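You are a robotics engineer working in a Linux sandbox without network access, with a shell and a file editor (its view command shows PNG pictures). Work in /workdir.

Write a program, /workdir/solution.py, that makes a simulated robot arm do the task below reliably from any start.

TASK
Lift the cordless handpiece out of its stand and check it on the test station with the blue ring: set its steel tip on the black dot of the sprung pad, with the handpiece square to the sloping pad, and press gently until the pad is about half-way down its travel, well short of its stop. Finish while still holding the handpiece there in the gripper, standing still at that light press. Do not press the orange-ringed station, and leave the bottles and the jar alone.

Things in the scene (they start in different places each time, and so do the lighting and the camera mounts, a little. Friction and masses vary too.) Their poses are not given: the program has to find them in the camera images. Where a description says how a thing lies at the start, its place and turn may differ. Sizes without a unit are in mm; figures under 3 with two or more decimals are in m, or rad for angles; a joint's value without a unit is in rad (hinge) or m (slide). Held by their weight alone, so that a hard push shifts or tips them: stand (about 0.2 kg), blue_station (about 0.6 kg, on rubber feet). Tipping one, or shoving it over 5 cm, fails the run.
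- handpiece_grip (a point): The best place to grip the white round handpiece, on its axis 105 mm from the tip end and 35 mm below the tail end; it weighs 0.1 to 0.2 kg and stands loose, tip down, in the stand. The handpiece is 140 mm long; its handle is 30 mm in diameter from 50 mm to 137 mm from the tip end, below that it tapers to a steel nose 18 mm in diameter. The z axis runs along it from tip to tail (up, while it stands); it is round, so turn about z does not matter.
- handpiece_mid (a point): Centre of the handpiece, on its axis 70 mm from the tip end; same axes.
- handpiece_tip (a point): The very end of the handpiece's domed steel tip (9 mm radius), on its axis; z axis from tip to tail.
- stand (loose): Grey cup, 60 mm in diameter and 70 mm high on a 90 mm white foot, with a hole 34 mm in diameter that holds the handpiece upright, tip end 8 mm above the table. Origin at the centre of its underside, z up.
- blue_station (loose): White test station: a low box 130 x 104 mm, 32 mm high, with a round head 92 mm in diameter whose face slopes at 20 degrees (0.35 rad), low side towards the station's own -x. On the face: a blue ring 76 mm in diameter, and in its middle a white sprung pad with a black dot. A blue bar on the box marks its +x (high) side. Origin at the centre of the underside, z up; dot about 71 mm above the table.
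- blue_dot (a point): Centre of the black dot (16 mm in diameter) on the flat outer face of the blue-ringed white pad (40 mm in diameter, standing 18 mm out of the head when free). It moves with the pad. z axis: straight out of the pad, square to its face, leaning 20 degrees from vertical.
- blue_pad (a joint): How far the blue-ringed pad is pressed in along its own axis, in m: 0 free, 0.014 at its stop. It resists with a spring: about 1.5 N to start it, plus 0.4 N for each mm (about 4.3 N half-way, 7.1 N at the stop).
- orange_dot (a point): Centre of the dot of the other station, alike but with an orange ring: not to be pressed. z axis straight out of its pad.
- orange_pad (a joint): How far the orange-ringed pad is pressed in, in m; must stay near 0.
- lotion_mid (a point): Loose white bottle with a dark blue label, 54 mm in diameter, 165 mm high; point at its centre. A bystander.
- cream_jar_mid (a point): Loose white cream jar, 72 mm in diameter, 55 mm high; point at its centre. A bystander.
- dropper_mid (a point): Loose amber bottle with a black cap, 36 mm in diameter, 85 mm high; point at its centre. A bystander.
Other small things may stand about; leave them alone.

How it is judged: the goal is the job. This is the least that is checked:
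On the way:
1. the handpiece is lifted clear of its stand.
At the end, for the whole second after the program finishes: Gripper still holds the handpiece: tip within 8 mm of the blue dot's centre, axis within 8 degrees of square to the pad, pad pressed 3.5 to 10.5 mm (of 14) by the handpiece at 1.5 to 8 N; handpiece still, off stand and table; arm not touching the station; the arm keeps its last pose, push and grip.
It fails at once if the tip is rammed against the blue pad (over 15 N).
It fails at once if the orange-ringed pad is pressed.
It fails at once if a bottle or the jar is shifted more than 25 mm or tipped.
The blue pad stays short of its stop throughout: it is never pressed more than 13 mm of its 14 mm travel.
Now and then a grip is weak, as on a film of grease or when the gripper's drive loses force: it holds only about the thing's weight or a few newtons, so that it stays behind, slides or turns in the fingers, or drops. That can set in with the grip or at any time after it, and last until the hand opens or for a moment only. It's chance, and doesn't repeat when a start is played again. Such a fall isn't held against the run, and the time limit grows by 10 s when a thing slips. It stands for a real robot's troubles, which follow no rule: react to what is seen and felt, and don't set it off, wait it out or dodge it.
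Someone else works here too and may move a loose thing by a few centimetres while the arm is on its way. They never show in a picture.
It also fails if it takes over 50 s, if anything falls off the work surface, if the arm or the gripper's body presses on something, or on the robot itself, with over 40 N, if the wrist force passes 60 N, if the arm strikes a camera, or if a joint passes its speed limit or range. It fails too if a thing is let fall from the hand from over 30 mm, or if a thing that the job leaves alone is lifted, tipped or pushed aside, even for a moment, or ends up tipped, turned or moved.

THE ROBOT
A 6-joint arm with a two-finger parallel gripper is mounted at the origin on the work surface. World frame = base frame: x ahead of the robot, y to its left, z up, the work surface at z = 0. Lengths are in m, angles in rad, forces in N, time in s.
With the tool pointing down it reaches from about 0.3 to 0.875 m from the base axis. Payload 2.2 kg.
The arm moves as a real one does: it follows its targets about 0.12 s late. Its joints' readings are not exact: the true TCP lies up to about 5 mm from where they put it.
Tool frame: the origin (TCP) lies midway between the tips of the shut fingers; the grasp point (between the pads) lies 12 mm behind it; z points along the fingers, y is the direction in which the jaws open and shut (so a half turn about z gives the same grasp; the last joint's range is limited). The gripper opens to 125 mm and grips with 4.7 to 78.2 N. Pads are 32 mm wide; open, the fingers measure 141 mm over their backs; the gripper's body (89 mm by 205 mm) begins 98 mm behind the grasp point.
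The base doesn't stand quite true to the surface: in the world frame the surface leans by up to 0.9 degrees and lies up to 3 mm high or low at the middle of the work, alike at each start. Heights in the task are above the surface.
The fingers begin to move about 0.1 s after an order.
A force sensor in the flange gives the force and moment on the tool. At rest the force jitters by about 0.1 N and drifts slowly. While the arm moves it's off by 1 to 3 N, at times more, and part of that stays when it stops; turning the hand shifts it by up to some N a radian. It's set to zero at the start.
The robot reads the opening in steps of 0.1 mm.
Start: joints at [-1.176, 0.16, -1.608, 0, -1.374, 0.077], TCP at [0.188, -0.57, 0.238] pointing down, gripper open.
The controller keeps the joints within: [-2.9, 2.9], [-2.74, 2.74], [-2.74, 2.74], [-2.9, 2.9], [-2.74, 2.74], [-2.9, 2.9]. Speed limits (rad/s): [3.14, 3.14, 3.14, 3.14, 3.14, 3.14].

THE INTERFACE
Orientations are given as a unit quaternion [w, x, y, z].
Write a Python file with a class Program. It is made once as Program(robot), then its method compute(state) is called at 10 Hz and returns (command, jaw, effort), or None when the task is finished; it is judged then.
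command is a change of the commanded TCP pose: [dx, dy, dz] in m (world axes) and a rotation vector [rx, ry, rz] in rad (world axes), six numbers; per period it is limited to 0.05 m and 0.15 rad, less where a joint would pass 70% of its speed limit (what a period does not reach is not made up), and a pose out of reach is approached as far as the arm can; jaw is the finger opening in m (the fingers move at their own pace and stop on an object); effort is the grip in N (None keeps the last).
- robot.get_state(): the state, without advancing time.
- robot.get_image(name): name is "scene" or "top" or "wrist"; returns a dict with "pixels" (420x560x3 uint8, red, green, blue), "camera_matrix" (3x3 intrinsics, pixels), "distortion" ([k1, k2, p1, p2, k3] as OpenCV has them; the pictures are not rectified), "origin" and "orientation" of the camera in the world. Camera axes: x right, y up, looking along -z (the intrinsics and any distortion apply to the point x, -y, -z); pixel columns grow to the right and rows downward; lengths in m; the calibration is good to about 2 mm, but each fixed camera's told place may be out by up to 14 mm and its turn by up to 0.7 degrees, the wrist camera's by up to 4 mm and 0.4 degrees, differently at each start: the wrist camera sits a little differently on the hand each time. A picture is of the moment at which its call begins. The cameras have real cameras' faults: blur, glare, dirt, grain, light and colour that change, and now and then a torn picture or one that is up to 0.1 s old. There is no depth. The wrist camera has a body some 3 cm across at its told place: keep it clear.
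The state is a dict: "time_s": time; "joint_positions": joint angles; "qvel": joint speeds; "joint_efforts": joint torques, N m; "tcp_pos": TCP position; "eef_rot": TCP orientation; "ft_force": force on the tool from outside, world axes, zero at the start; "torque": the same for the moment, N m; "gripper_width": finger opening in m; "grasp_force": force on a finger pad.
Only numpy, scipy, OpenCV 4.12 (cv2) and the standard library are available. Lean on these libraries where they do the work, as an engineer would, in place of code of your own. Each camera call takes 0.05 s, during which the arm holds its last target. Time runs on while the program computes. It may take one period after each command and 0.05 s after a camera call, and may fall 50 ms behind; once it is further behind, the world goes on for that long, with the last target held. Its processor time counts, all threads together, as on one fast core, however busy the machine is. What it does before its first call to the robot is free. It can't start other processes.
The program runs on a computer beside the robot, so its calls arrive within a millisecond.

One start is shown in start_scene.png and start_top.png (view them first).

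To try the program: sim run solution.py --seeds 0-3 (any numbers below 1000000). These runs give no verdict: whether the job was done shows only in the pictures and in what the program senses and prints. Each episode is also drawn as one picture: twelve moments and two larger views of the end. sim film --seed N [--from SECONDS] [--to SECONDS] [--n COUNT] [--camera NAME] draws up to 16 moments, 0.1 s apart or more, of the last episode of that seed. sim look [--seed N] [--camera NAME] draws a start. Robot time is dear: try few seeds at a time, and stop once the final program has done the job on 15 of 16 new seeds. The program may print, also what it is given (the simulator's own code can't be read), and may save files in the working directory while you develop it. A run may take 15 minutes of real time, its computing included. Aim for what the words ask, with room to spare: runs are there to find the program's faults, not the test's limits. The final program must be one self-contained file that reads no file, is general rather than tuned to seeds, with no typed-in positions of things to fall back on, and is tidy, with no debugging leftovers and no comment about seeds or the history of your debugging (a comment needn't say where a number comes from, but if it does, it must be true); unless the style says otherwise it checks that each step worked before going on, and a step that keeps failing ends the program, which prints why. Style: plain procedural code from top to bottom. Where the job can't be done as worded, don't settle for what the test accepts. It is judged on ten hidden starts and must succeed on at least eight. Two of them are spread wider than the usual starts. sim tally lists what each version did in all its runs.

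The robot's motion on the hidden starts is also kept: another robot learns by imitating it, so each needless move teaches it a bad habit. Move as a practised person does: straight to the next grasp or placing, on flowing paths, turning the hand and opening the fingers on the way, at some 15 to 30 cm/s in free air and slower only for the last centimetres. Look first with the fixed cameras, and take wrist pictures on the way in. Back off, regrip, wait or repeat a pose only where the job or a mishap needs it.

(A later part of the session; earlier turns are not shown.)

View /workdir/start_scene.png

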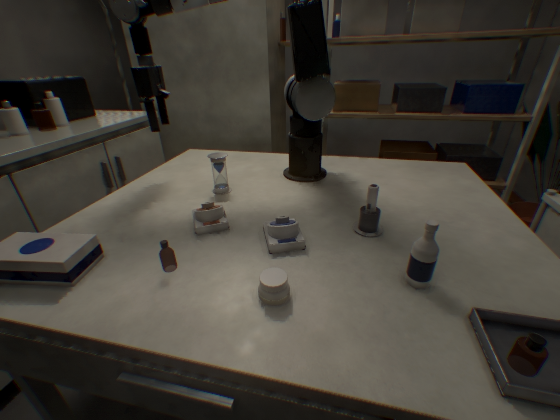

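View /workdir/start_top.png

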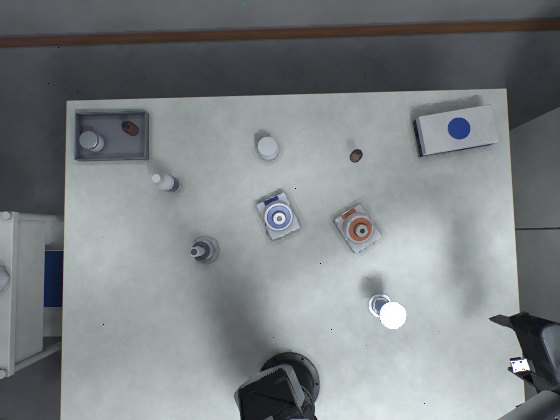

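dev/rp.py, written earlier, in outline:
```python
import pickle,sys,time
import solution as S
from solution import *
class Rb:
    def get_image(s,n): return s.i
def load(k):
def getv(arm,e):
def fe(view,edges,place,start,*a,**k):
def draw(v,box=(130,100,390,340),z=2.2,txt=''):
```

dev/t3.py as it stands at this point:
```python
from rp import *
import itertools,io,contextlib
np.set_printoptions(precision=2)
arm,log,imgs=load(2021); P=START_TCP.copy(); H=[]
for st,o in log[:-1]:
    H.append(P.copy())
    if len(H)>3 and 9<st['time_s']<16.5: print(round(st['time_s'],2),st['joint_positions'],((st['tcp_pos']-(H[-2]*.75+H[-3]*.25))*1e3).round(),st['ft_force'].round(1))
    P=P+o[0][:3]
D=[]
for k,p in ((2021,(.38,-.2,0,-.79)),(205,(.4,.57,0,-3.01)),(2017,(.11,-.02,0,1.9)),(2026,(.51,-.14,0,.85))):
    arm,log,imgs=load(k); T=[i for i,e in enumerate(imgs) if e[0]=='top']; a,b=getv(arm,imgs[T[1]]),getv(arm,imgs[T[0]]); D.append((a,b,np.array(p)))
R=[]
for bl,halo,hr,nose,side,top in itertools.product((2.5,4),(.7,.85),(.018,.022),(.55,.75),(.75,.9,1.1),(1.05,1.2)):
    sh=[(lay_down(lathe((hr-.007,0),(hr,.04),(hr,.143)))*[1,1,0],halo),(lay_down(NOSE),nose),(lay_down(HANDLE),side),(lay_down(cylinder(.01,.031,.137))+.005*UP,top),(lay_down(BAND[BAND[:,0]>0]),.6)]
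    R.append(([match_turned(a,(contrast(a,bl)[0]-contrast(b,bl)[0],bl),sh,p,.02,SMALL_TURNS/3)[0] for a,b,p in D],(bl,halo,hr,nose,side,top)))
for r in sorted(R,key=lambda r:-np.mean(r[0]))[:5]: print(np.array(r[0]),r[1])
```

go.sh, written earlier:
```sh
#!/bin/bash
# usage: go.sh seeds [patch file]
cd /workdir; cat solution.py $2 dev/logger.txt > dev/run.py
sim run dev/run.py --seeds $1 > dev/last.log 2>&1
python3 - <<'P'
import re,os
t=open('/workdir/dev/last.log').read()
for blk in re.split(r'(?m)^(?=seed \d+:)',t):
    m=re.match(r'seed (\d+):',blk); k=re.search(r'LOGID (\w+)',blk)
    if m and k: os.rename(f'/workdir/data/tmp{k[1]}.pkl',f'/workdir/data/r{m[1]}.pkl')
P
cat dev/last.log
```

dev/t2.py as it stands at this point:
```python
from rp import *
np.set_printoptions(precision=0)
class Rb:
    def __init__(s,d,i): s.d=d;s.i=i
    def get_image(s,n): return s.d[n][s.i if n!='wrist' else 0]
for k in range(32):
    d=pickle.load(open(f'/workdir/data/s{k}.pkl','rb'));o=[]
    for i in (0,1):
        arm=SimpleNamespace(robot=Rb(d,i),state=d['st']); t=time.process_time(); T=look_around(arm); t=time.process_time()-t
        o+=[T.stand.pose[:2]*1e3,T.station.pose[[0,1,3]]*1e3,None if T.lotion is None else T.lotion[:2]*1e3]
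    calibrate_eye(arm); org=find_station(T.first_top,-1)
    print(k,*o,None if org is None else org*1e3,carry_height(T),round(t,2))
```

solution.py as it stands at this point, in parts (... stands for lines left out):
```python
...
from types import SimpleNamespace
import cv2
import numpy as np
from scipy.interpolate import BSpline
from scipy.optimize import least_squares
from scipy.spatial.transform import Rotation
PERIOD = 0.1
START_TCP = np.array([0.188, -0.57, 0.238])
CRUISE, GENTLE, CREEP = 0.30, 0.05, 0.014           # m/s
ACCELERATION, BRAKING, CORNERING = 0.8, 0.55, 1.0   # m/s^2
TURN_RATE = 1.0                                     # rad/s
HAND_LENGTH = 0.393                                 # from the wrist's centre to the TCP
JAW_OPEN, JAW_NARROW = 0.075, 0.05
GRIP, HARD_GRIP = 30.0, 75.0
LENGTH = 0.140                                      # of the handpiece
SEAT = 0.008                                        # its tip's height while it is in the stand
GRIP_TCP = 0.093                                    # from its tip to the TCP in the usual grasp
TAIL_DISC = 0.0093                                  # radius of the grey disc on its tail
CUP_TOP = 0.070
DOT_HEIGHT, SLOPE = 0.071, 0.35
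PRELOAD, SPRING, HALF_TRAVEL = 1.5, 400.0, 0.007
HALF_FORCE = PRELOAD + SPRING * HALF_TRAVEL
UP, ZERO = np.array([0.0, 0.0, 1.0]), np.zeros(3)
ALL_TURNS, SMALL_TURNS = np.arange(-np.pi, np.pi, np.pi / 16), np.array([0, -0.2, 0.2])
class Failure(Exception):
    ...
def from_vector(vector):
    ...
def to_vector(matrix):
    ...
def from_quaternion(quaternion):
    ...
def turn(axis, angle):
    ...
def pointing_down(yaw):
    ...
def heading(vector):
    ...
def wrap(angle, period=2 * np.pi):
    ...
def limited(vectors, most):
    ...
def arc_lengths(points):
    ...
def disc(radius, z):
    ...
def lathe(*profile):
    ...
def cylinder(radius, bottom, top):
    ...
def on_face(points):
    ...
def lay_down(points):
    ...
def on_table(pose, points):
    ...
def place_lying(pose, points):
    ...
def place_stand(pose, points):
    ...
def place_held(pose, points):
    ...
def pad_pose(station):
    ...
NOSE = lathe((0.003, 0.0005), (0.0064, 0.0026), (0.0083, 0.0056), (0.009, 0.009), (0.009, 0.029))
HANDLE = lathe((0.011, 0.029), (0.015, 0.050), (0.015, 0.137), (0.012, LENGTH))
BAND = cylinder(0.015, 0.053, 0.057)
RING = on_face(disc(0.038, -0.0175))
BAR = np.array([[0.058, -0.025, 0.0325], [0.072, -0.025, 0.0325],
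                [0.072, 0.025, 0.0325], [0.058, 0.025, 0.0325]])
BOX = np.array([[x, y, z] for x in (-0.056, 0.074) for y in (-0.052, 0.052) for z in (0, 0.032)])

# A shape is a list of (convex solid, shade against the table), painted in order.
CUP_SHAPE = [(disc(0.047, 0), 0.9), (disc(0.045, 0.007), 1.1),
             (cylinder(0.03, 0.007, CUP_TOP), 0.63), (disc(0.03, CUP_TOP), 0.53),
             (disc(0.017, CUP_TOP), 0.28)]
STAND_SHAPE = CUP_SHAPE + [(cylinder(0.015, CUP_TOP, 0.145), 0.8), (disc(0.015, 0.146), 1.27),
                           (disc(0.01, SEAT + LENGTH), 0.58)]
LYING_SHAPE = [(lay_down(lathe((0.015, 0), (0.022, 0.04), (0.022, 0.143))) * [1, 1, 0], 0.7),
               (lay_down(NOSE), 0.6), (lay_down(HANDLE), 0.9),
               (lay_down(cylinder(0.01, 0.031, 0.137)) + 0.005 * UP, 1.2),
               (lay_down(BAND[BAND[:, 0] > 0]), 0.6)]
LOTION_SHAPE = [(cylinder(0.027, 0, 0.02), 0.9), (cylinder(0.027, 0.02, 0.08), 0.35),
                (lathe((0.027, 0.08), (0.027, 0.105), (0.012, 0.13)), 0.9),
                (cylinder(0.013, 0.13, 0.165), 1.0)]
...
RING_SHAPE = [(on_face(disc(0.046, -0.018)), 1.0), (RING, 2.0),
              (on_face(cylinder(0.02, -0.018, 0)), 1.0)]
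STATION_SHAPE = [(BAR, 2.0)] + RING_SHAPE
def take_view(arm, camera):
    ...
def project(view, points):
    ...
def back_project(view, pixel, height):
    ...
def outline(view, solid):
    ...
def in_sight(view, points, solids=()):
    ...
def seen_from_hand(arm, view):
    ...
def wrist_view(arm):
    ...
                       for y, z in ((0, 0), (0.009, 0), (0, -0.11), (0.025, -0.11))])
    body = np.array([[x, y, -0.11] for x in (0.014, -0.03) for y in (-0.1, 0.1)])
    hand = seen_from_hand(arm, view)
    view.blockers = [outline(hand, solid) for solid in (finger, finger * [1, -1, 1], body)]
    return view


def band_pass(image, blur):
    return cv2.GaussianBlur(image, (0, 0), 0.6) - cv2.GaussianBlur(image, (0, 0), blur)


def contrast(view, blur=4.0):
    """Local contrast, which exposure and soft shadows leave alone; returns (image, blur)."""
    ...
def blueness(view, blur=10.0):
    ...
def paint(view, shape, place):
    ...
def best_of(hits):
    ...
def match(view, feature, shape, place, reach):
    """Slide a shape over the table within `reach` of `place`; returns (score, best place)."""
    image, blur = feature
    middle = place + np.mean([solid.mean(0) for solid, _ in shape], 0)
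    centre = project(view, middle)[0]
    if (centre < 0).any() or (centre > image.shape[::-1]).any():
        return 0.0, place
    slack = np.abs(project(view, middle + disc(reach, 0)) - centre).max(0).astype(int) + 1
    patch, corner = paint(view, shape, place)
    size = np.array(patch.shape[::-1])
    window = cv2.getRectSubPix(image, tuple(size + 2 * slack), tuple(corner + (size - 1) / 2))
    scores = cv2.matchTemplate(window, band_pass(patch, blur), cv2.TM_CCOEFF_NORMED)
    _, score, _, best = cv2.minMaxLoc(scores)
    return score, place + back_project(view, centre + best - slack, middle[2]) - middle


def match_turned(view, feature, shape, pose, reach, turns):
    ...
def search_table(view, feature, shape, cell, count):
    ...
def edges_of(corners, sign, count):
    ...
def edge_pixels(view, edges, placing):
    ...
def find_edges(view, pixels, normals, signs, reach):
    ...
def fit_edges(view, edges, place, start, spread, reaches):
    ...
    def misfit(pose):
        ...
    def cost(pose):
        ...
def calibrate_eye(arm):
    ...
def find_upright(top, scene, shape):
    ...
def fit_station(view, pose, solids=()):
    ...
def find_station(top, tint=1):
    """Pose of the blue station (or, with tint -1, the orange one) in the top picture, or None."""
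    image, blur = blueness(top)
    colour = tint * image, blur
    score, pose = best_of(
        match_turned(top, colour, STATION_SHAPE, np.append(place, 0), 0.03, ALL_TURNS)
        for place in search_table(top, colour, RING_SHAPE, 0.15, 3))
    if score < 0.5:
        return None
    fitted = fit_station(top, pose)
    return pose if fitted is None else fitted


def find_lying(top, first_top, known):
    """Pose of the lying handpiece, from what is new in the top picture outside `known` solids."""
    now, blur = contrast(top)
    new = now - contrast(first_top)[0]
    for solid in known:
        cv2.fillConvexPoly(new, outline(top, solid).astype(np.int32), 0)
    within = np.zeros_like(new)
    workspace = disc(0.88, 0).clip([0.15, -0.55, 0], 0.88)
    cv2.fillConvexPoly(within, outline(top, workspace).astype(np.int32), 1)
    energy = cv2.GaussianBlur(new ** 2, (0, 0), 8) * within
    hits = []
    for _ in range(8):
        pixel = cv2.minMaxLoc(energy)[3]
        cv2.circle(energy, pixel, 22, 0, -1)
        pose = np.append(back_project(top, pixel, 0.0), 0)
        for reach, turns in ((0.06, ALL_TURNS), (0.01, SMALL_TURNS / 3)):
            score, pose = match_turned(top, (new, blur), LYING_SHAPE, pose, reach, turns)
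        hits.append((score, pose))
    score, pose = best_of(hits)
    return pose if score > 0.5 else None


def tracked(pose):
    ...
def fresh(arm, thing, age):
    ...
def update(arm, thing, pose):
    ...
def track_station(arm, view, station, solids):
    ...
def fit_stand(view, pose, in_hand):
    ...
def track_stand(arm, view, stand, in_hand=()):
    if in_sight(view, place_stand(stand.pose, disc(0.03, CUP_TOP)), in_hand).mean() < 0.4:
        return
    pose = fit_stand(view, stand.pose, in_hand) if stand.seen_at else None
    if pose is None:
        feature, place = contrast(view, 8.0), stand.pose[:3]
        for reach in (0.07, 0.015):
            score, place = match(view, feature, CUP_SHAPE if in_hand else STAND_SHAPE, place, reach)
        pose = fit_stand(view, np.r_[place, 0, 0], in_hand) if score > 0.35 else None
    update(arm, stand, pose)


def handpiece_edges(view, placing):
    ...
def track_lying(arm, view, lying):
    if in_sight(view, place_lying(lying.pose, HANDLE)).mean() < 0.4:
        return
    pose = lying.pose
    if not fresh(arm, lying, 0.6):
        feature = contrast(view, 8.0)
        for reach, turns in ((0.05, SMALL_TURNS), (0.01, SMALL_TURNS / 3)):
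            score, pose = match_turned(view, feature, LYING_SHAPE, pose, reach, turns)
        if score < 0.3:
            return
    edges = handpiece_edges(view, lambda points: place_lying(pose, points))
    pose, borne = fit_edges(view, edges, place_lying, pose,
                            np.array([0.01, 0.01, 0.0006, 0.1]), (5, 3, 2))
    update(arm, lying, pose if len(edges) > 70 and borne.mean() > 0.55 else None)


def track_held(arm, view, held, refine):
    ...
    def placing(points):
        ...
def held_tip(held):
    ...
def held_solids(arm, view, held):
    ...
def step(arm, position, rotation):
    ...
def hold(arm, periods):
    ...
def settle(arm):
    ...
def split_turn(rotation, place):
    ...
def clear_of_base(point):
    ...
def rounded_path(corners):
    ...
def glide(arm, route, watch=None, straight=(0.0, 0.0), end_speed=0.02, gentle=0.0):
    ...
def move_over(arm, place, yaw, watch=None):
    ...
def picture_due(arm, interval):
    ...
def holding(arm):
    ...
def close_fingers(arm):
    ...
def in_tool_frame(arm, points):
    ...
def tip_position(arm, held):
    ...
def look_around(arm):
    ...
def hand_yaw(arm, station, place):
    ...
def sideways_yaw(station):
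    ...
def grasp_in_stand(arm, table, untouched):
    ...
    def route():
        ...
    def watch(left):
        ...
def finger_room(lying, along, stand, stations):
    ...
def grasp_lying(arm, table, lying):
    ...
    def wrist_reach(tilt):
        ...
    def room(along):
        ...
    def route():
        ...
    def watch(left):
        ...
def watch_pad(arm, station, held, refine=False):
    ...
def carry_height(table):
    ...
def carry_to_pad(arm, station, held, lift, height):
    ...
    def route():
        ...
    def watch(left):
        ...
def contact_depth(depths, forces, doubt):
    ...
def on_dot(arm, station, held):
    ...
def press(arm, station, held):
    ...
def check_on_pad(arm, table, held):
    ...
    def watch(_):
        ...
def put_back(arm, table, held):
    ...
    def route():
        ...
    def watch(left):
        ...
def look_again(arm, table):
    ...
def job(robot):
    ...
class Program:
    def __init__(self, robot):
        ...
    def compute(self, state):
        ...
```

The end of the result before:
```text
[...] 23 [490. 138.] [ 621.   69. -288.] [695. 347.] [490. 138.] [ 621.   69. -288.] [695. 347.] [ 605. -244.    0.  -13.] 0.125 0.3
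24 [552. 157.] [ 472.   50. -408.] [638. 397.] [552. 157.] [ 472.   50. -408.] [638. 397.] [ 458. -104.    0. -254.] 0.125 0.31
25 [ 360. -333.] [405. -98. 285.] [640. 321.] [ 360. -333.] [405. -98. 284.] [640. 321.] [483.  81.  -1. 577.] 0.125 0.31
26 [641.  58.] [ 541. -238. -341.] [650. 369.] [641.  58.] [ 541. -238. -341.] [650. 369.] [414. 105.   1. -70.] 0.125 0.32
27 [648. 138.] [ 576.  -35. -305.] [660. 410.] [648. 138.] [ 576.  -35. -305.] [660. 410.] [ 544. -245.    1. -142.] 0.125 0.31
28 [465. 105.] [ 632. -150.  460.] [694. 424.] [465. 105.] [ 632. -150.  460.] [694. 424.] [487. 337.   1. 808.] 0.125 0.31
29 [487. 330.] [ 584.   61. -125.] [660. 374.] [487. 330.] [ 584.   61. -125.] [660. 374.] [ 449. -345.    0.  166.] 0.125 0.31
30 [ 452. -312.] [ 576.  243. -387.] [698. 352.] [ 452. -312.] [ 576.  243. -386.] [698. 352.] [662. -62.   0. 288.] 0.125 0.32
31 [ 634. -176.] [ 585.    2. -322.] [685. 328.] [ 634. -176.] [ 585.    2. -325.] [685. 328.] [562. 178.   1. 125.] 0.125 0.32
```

```bash
cd /workdir; F="grep -v -e printed -e LOGID -e ^[0-9]"; dev/go.sh 30 dev/p_behind.txt | $F; dev/go.sh 31 dev/p_slide.txt | $F;  dev/go.sh 32,33 dev/p_weak.txt | $F; dev/go.sh 21,34,35,36 dev/p_drop.txt | $F
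```

```text
seed 30: ran (13.13 s, 0.23 s of it while the program computed)
  peaks (forces smoothed over 0.04 s; joint_speed as a share of its limit): {'wrist_N': 4.74, 'joint_speed': 0.38}
    The handpiece slipped in the fingers; squeezing harder.
    The handpiece is out of the fingers.
    Holding the pad pressed about 6.4 mm at 3.8 N.
seed 30 drawn, picture: /workdir/pics/film_84_30.png
seed 31: ran (10.05 s, 0.25 s of it while the program computed)
  peaks (forces smoothed over 0.04 s; joint_speed as a share of its limit): {'wrist_N': 6.91, 'joint_speed': 0.35}; upsets: ['blue_station was moved 18 mm at 3.0 s']
    The handpiece slipped in the fingers; squeezing harder.
    Holding the pad pressed about 6.8 mm at 4.1 N.
seed 31 drawn, picture: /workdir/pics/film_85_31.png
seed 32: ran (21.43 s, 1.43 s of it while the program computed)
  peaks (forces smoothed over 0.04 s; joint_speed as a share of its limit): {'wrist_N': 3.54, 'joint_speed': 0.27}
    The grasp missed.
    The grasp missed.
    Giving up: the handpiece has rolled out of reach
seed 33: ran (10.27 s, 0.23 s of it while the program computed)
  peaks (forces smoothed over 0.04 s; joint_speed as a share of its limit): {'wrist_N': 5.18, 'joint_speed': 0.27}; upsets: ['blue_station was moved 18 mm at 5.4 s']
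    The handpiece is not in line with the dot; lining up again.
    Holding the pad pressed about 7.1 mm at 4.4 N.
seed 32 drawn, picture: /workdir/pics/film_87_32.png
seed 33 drawn, picture: /workdir/pics/film_87_33.png
seed 21: stopped at 12.13 s: the arm or the gripper's body pressed on something with over 40 N (gripper body/arm wrist3 on hourglass_sand_timer_near2_c0) (12.13 s, 0.55 s of it while the program computed)
  peaks (forces smoothed over 0.04 s; joint_speed as a share of its limit): {'wrist_N': 39.73, 'joint_speed': 0.34}
    The handpiece is out of the fingers.
seed 34: ran (10.92 s, 0.47 s of it while the program computed)
  peaks (forces smoothed over 0.04 s; joint_speed as a share of its limit): {'wrist_N': 4.94, 'joint_speed': 0.41}
    The handpiece is out of the fingers.
    Giving up: the handpiece has rolled out of reach
seed 35: stopped at 41.86 s: the program stopped with an error, or used up its computing time (41.86 s, 0.51 s of it while the program computed)
  peaks (forces smoothed over 0.04 s; joint_speed as a share of its limit): {'wrist_N': 5.65, 'joint_speed': 0.52}; upsets: ['blue_station was moved 22 mm at 5.1 s']
    Traceback (most recent call last):
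      File "/workdir/dev/run.py", line 1104, in compute
        s.r.get_image('wrist'); s.r.get_image('scene'); s.dump()
                                                        ~~~~~~^^
      File "/workdir/dev/run.py", line 1097, in dump
    OSError: [Errno 27] File too large
    The handpiece is out of the fingers.
    The handpiece is not in line with the dot; lining up again.
    The handpiece is not in line with the dot; lining up again.
    The handpiece is not in line with the dot; lining up again.
    The handpiece is not in line with the dot; lining up again.
    Giving up: the handpiece could not be lined up with the blue dot
seed 36: ran (37.66 s, 0.56 s of it while the program computed)
  peaks (forces smoothed over 0.04 s; joint_speed as a share of its limit): {'wrist_N': 5.14, 'joint_speed': 0.56}
    The handpiece is out of the fingers.
    The handpiece is not in line with the dot; lining up again.
    The handpiece is not in line with the dot; lining up again.
    The handpiece is not in line with the dot; lining up again.
    The handpiece is not in line with the dot; lining up again.
    Giving up: the handpiece could not be lined up with the blue dot
seed 21 drawn, picture: /workdir/pics/film_91_21.png
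seed 34 drawn, picture: /workdir/pics/film_91_34.png
seed 35 drawn, picture: /workdir/pics/film_91_35.png
seed 36 drawn, picture: /workdir/pics/film_91_36.png
```

```bash
cd /workdir; cat > dev/t3.py <<'E'
from rp import *
arm,log,imgs=load(32); print(arm.eye_error*1e3)
p=find_upright(getv(arm,imgs[1]),getv(arm,imgs[2]),STAND_SHAPE); print(p*1e3); st=tracked(np.r_[p,0,0]); ims=[]
DR.clear()
for j in range(3,12):
    v=getv(arm,imgs[j]); track_stand(arm,v,st); print(j,imgs[j][0],arm.state['time_s'],match(v,contrast(v,8.),STAND_SHAPE,p,.07),[(d[2][:-32].mean().round(2),d[2][-32:].mean().round(2),d[3]*1e3) for d in DR],st.seen_at); ims.append(draw(v,(150,110,370,330),2.6))
sheet(ims)
E
python3 dev/t3.py
```

View /workdir/pics/m.png

```text
[-1.2 -0.2  1.7]
[526.7 218.3  -0. ]
3 wrist 3.1917 (0.2849849462509155, array([ 0.5,  0.2, -0. ])) [] None
4 wrist 3.4417 (0.38661184906959534, array([ 0.5,  0.2, -0. ])) [(np.float64(0.37), np.float64(0.41), array([525.2, 190.7,   0.2,   0.2,   2.3]))] None
5 wrist 3.6917 (0.40372180938720703, array([ 0.5,  0.2, -0. ])) [] None
6 wrist 3.9417 (0.35495802760124207, array([0.5, 0.2, 0. ])) [] None
7 wrist 4.1917 (0.33488187193870544, array([ 0.5,  0.2, -0. ])) [] None
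8 wrist 4.4417 (0.33701229095458984, array([ 0.5,  0.2, -0. ])) [] None
9 wrist 4.6917 (0.341484934091568, array([ 0.5,  0.2, -0. ])) [] None
10 wrist 4.9417 (0.34014466404914856, array([ 0.5,  0.2, -0. ])) [] None
11 wrist 5.1917 (0.3336905241012573, array([ 0.5,  0.2, -0. ])) [] None
```

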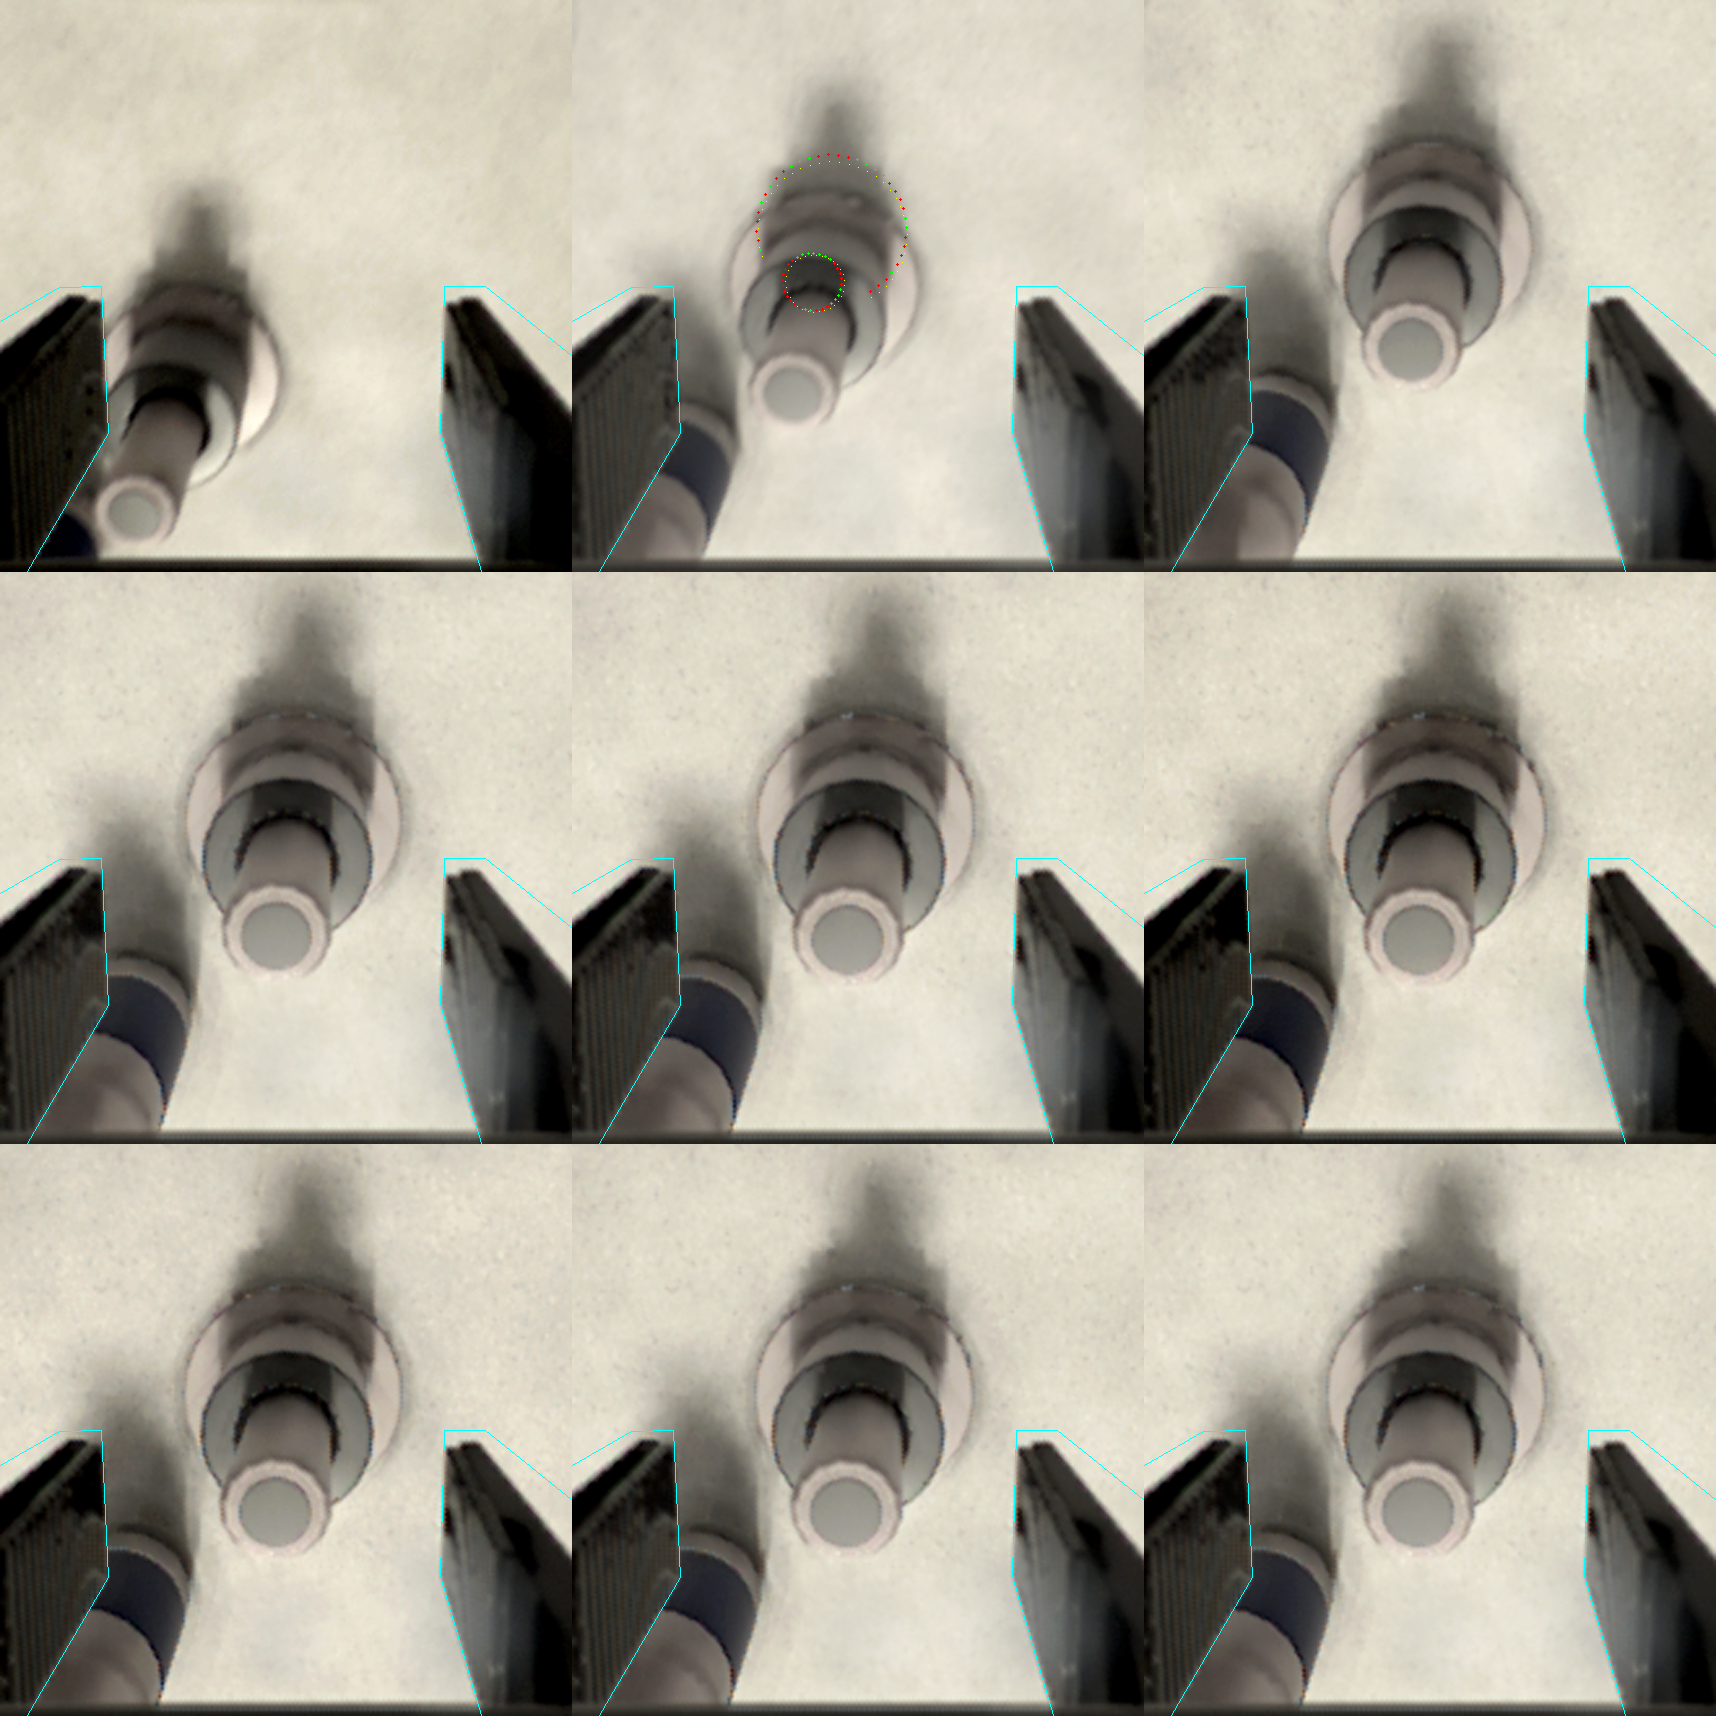

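```bash
cd /workdir; python3 - <<'E'
s=open('solution.py').read()
def rep(a,b,new):
    global s
    i=s.index(a); j=s.index(b,i); s=s[:i]+new+s[j:]
def sub(a,b):
    global s
    assert a in s,a
    s=s.replace(a,b)
rep("def band_pass(","def paint",'''# A feature is a filtered picture together with the filter to put a painted shape through.

def band_pass(image, blur=4.0):
    return cv2.GaussianBlur(image, (0, 0), 0.6) - cv2.GaussianBlur(image, (0, 0), blur)


def wide_band_pass(image):
    return band_pass(image, 10.0)


def edge_directions(image):
    """Which way the edges run, whatever their strength and whichever side is the brighter."""
    x, y = (cv2.Sobel(cv2.GaussianBlur(image, (0, 0), 0.9), -1, dx, 1 - dx) for dx in (1, 0))
    energy = x * x + y * y + 0.04
    return cv2.GaussianBlur(cv2.merge([(x * x - y * y) / energy, 2 * x * y / energy,
                                       0.5 - 0.02 / energy]), (0, 0), 0.7)


def contrast(view):
    """Local contrast, which exposure and soft shadows leave alone."""
    return band_pass(np.log(view.grey + 10)), band_pass


def contours(view):
    """Edge directions, which also survive a sheen that turns grey as bright as white."""
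    return edge_directions(np.log(view.grey + 10)), edge_directions


def blueness(view):
    """Local blueness, compressed so that paint paled by glare still counts."""
    red, _, blue = cv2.split(cv2.GaussianBlur(view.pixels.astype(np.float32), (0, 0), 0.7))
    tint = np.log((blue + 10) / (red + 10))
    return wide_band_pass(np.arcsinh((tint - np.median(tint[::4, ::4])) / 0.04)), wide_band_pass


''')
sub("    image, blur = feature\n","    image, filtered = feature\n")
sub("(centre > image.shape[::-1])","(centre > view.grey.shape[::-1])")
sub("band_pass(patch, blur), cv2","filtered(patch), cv2")
sub("    image, blur = blueness(top)\n    colour = tint * image, blur\n","    image, filtered = blueness(top)\n    colour = tint * image, filtered\n")
sub("    now, blur = contrast(top)\n    new = now - contrast(first_top)[0]\n","    new = contrast(top)[0] - contrast(first_top)[0]\n")
sub("(new, blur), LYING","(new, band_pass), LYING")
s=s.replace("contrast(view, 8.0)","contours(view)")
sub("CUP_SHAPE = [(disc(0.047, 0), 0.9), (disc(0.045, 0.007), 1.1),\n             (cylinder(0.03, 0.007, CUP_TOP), 0.63), (disc(0.03, CUP_TOP), 0.53),","CUP_SHAPE = [(disc(0.047, 0), 0.9), (disc(0.045, 0.007), 1.1),\n             (cylinder(0.03, 0.007, CUP_TOP), 0.65), (disc(0.03, CUP_TOP), 0.5),")
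open('solution.py','w').write(s)
E
cat > dev/t4.py <<'E'
from rp import *
import glob,re
np.set_printoptions(precision=2)
GT={}
R=[]
for k in range(32):
    d=pickle.load(open(f'/workdir/data/s{k}.pkl','rb')); arm=SimpleNamespace(robot=Rb()); V=[]
    for n in ('top','scene'): arm.robot.i=d[n][0]; V.append(take_view(arm,n))
    p=find_upright(*V,STAND_SHAPE); o=[]
    for v in V:
      for f in (contrast,contours):
        F=f(v); H=[match(v,F,STAND_SHAPE,q,.01) for q in search_table(v,F,STAND_SHAPE,.08,4)]
        o+=[max([s for s,q in H if np.linalg.norm(q-p)<.06]+[0]),max(s for s,q in H if np.linalg.norm(q-p)>.06)]
    R.append(o)
R=np.array(R); print('true/false: top contrast, top contours, scene contrast, scene contours'); print(R.mean(0),R.min(0),R.max(0),(R[:,::2]-R[:,1::2]).min(0))
for k in list(range(0,34)):
    try: arm,log,imgs=load(k)
    except Exception as e: continue
    p=find_upright(getv(arm,imgs[1]),getv(arm,imgs[2]),STAND_SHAPE); st=tracked(np.r_[p,0,0]); o=[]
    for e in imgs[3:12]:
        if e[0]!='wrist' or e[1]['gripper_width']<.07: break
        v=getv(arm,e); DR.clear(); st.seen_at=None; t=time.process_time(); track_stand(arm,v,st); t=time.process_time()-t
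        if in_sight(v,place_stand(st.pose,disc(.03,.07))).mean()<.4: continue
        sc=match(v,contours(v),STAND_SHAPE,st.pose[:3],.01)[0]
        o.append('%.2f:%s%s'%(sc,'%.2f/%.2f'%(DR[-1][2][:-32].mean(),DR[-1][2][-32:].mean()) if DR else '-','' if st.seen_at else 'X'))
    print(k,*o,round(t,3))
E
python3 dev/t4.py
```

```text
true/false: top contrast, top contours, scene contrast, scene contours
[0.74 0.51 0.65 0.62 0.62 0.38 0.57 0.43] [0.54 0.42 0.   0.52 0.   0.31 0.   0.34] [0.84 0.59 0.79 0.7  0.76 0.54 0.72 0.53] [ 0.02 -0.54 -0.54 -0.53]
0 0.53:-X 0.71:0.97/1.00 0.71:1.00/1.00 0.69:1.00/1.00 0.68:1.00/1.00 0.68:1.00/1.00 0.68:1.00/1.00 0.026
1 0.46:0.56/0.78 0.62:0.81/1.00 0.68:1.00/1.00 0.66:1.00/1.00 0.66:1.00/1.00 0.62:1.00/1.00 0.58:1.00/1.00 0.031
2 0.30:-X 0.62:0.92/1.00 0.64:0.97/1.00 0.68:1.00/1.00 0.66:1.00/1.00 0.65:1.00/1.00 0.65:1.00/1.00 0.65:0.97/1.00 0.026
3 0.40:-X 0.61:0.81/1.00 0.64:0.97/1.00 0.64:0.97/1.00 0.63:0.97/1.00 0.62:0.97/1.00 0.62:0.97/1.00 0.62:0.97/1.00 0.026
4 0.36:-X 0.64:0.97/1.00 0.74:0.97/1.00 0.74:0.97/1.00 0.72:1.00/1.00 0.028
5 0.42:0.58/0.78 0.65:0.94/1.00 0.69:0.97/1.00 0.66:1.00/1.00 0.62:1.00/1.00 0.029
6 0.39:1.00/0.84 0.70:1.00/1.00 0.69:0.97/1.00 0.66:1.00/1.00 0.68:1.00/1.00 0.027
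7 0.48:-X 0.68:1.00/1.00 0.70:1.00/1.00 0.71:1.00/1.00 0.026
8 0.55:-X 0.73:0.89/1.00 0.72:0.94/1.00 0.72:1.00/1.00 0.70:0.97/1.00 0.67:0.89/1.00 0.03
9 0.66:0.97/1.00 0.69:1.00/1.00 0.68:1.00/1.00 0.65:1.00/1.00 0.024
10 0.64:1.00/1.00 0.71:1.00/1.00 0.70:1.00/1.00 0.67:1.00/1.00 0.026
11 0.49:-X 0.73:0.92/0.97 0.75:0.89/1.00 0.76:0.97/1.00 0.72:0.97/1.00 0.70:0.97/1.00 0.026
12 0.33:-X 0.66:0.92/1.00 0.71:0.97/1.00 0.72:0.97/1.00 0.68:1.00/1.00 0.62:1.00/1.00 0.029
13 0.60:0.73/1.00 0.70:1.00/1.00 0.72:1.00/1.00 0.69:1.00/1.00 0.66:1.00/1.00 0.029
14 0.31:-X 0.70:0.97/1.00 0.72:1.00/1.00 0.71:1.00/1.00 0.69:1.00/1.00 0.67:1.00/1.00 0.028
15 0.54:0.64/0.69 0.73:1.00/1.00 0.75:1.00/1.00 0.73:1.00/1.00 0.70:1.00/1.00 0.029
16 0.41:-X 0.79:0.86/1.00 0.77:1.00/1.00 0.73:0.97/1.00 0.69:0.94/1.00 0.70:0.94/1.00 0.028
17 0.23:-X 0.60:0.86/1.00 0.64:0.97/1.00 0.63:1.00/1.00 0.62:1.00/1.00 0.58:1.00/1.00 0.029
18 0.62:0.76/0.97 0.71:1.00/1.00 0.72:1.00/1.00 0.72:1.00/1.00 0.70:1.00/1.00 0.69:1.00/1.00 0.032
19 0.63:0.74/1.00 0.78:0.89/1.00 0.78:0.97/1.00 0.76:1.00/1.00 0.74:1.00/1.00 0.69:1.00/1.00 0.031
20 0.64:0.86/1.00 0.73:1.00/1.00 0.70:1.00/1.00 0.66:1.00/1.00 0.028
21 0.24:-X 0.62:0.97/1.00 0.62:1.00/1.00 0.63:1.00/1.00 0.60:0.97/1.00 0.58:0.94/1.00 0.03
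22 0.37:-X 0.62:0.97/1.00 0.68:0.97/1.00 0.65:1.00/1.00 0.63:1.00/1.00 0.028
23 0.48:-X 0.71:0.81/1.00 0.73:1.00/1.00 0.71:1.00/1.00 0.68:1.00/1.00 0.027
24 0.22:-X 0.60:0.83/1.00 0.66:0.94/1.00 0.66:1.00/1.00 0.60:1.00/1.00 0.60:1.00/1.00 0.028
25 0.56:0.75/0.97 0.70:1.00/1.00 0.70:1.00/1.00 0.67:0.97/1.00 0.65:1.00/1.00 0.029
26 0.57:0.97/0.84 0.70:1.00/1.00 0.71:1.00/1.00 0.71:1.00/1.00 0.68:1.00/1.00 0.026
27 0.30:-X 0.66:0.83/1.00 0.69:1.00/1.00 0.67:1.00/1.00 0.69:1.00/1.00 0.67:1.00/1.00 0.026
28 0.67:0.89/1.00 0.71:0.92/1.00 0.69:0.94/1.00 0.67:0.97/1.00 0.63:0.97/1.00 0.029
29 0.42:0.88/0.78 0.60:0.89/1.00 0.61:0.94/1.00 0.62:0.97/1.00 0.60:1.00/1.00 0.025
30 0.53:0.67/0.97 0.66:0.92/1.00 0.69:1.00/1.00 0.67:0.94/1.00 0.63:1.00/1.00 0.027
31 0.71:0.92/1.00 0.73:1.00/1.00 0.72:0.94/1.00 0.70:1.00/1.00 0.66:1.00/1.00 0.025
32 0.47:0.69/0.97 0.51:0.86/1.00 0.55:1.00/1.00 0.54:1.00/1.00 0.54:1.00/1.00 0.54:1.00/1.00 0.54:1.00/1.00 0.55:1.00/1.00 0.55:1.00/1.00 0.023
33 0.42:-X 0.74:1.00/1.00 0.74:1.00/1.00 0.70:1.00/1.00 0.65:0.97/1.00 0.026
```

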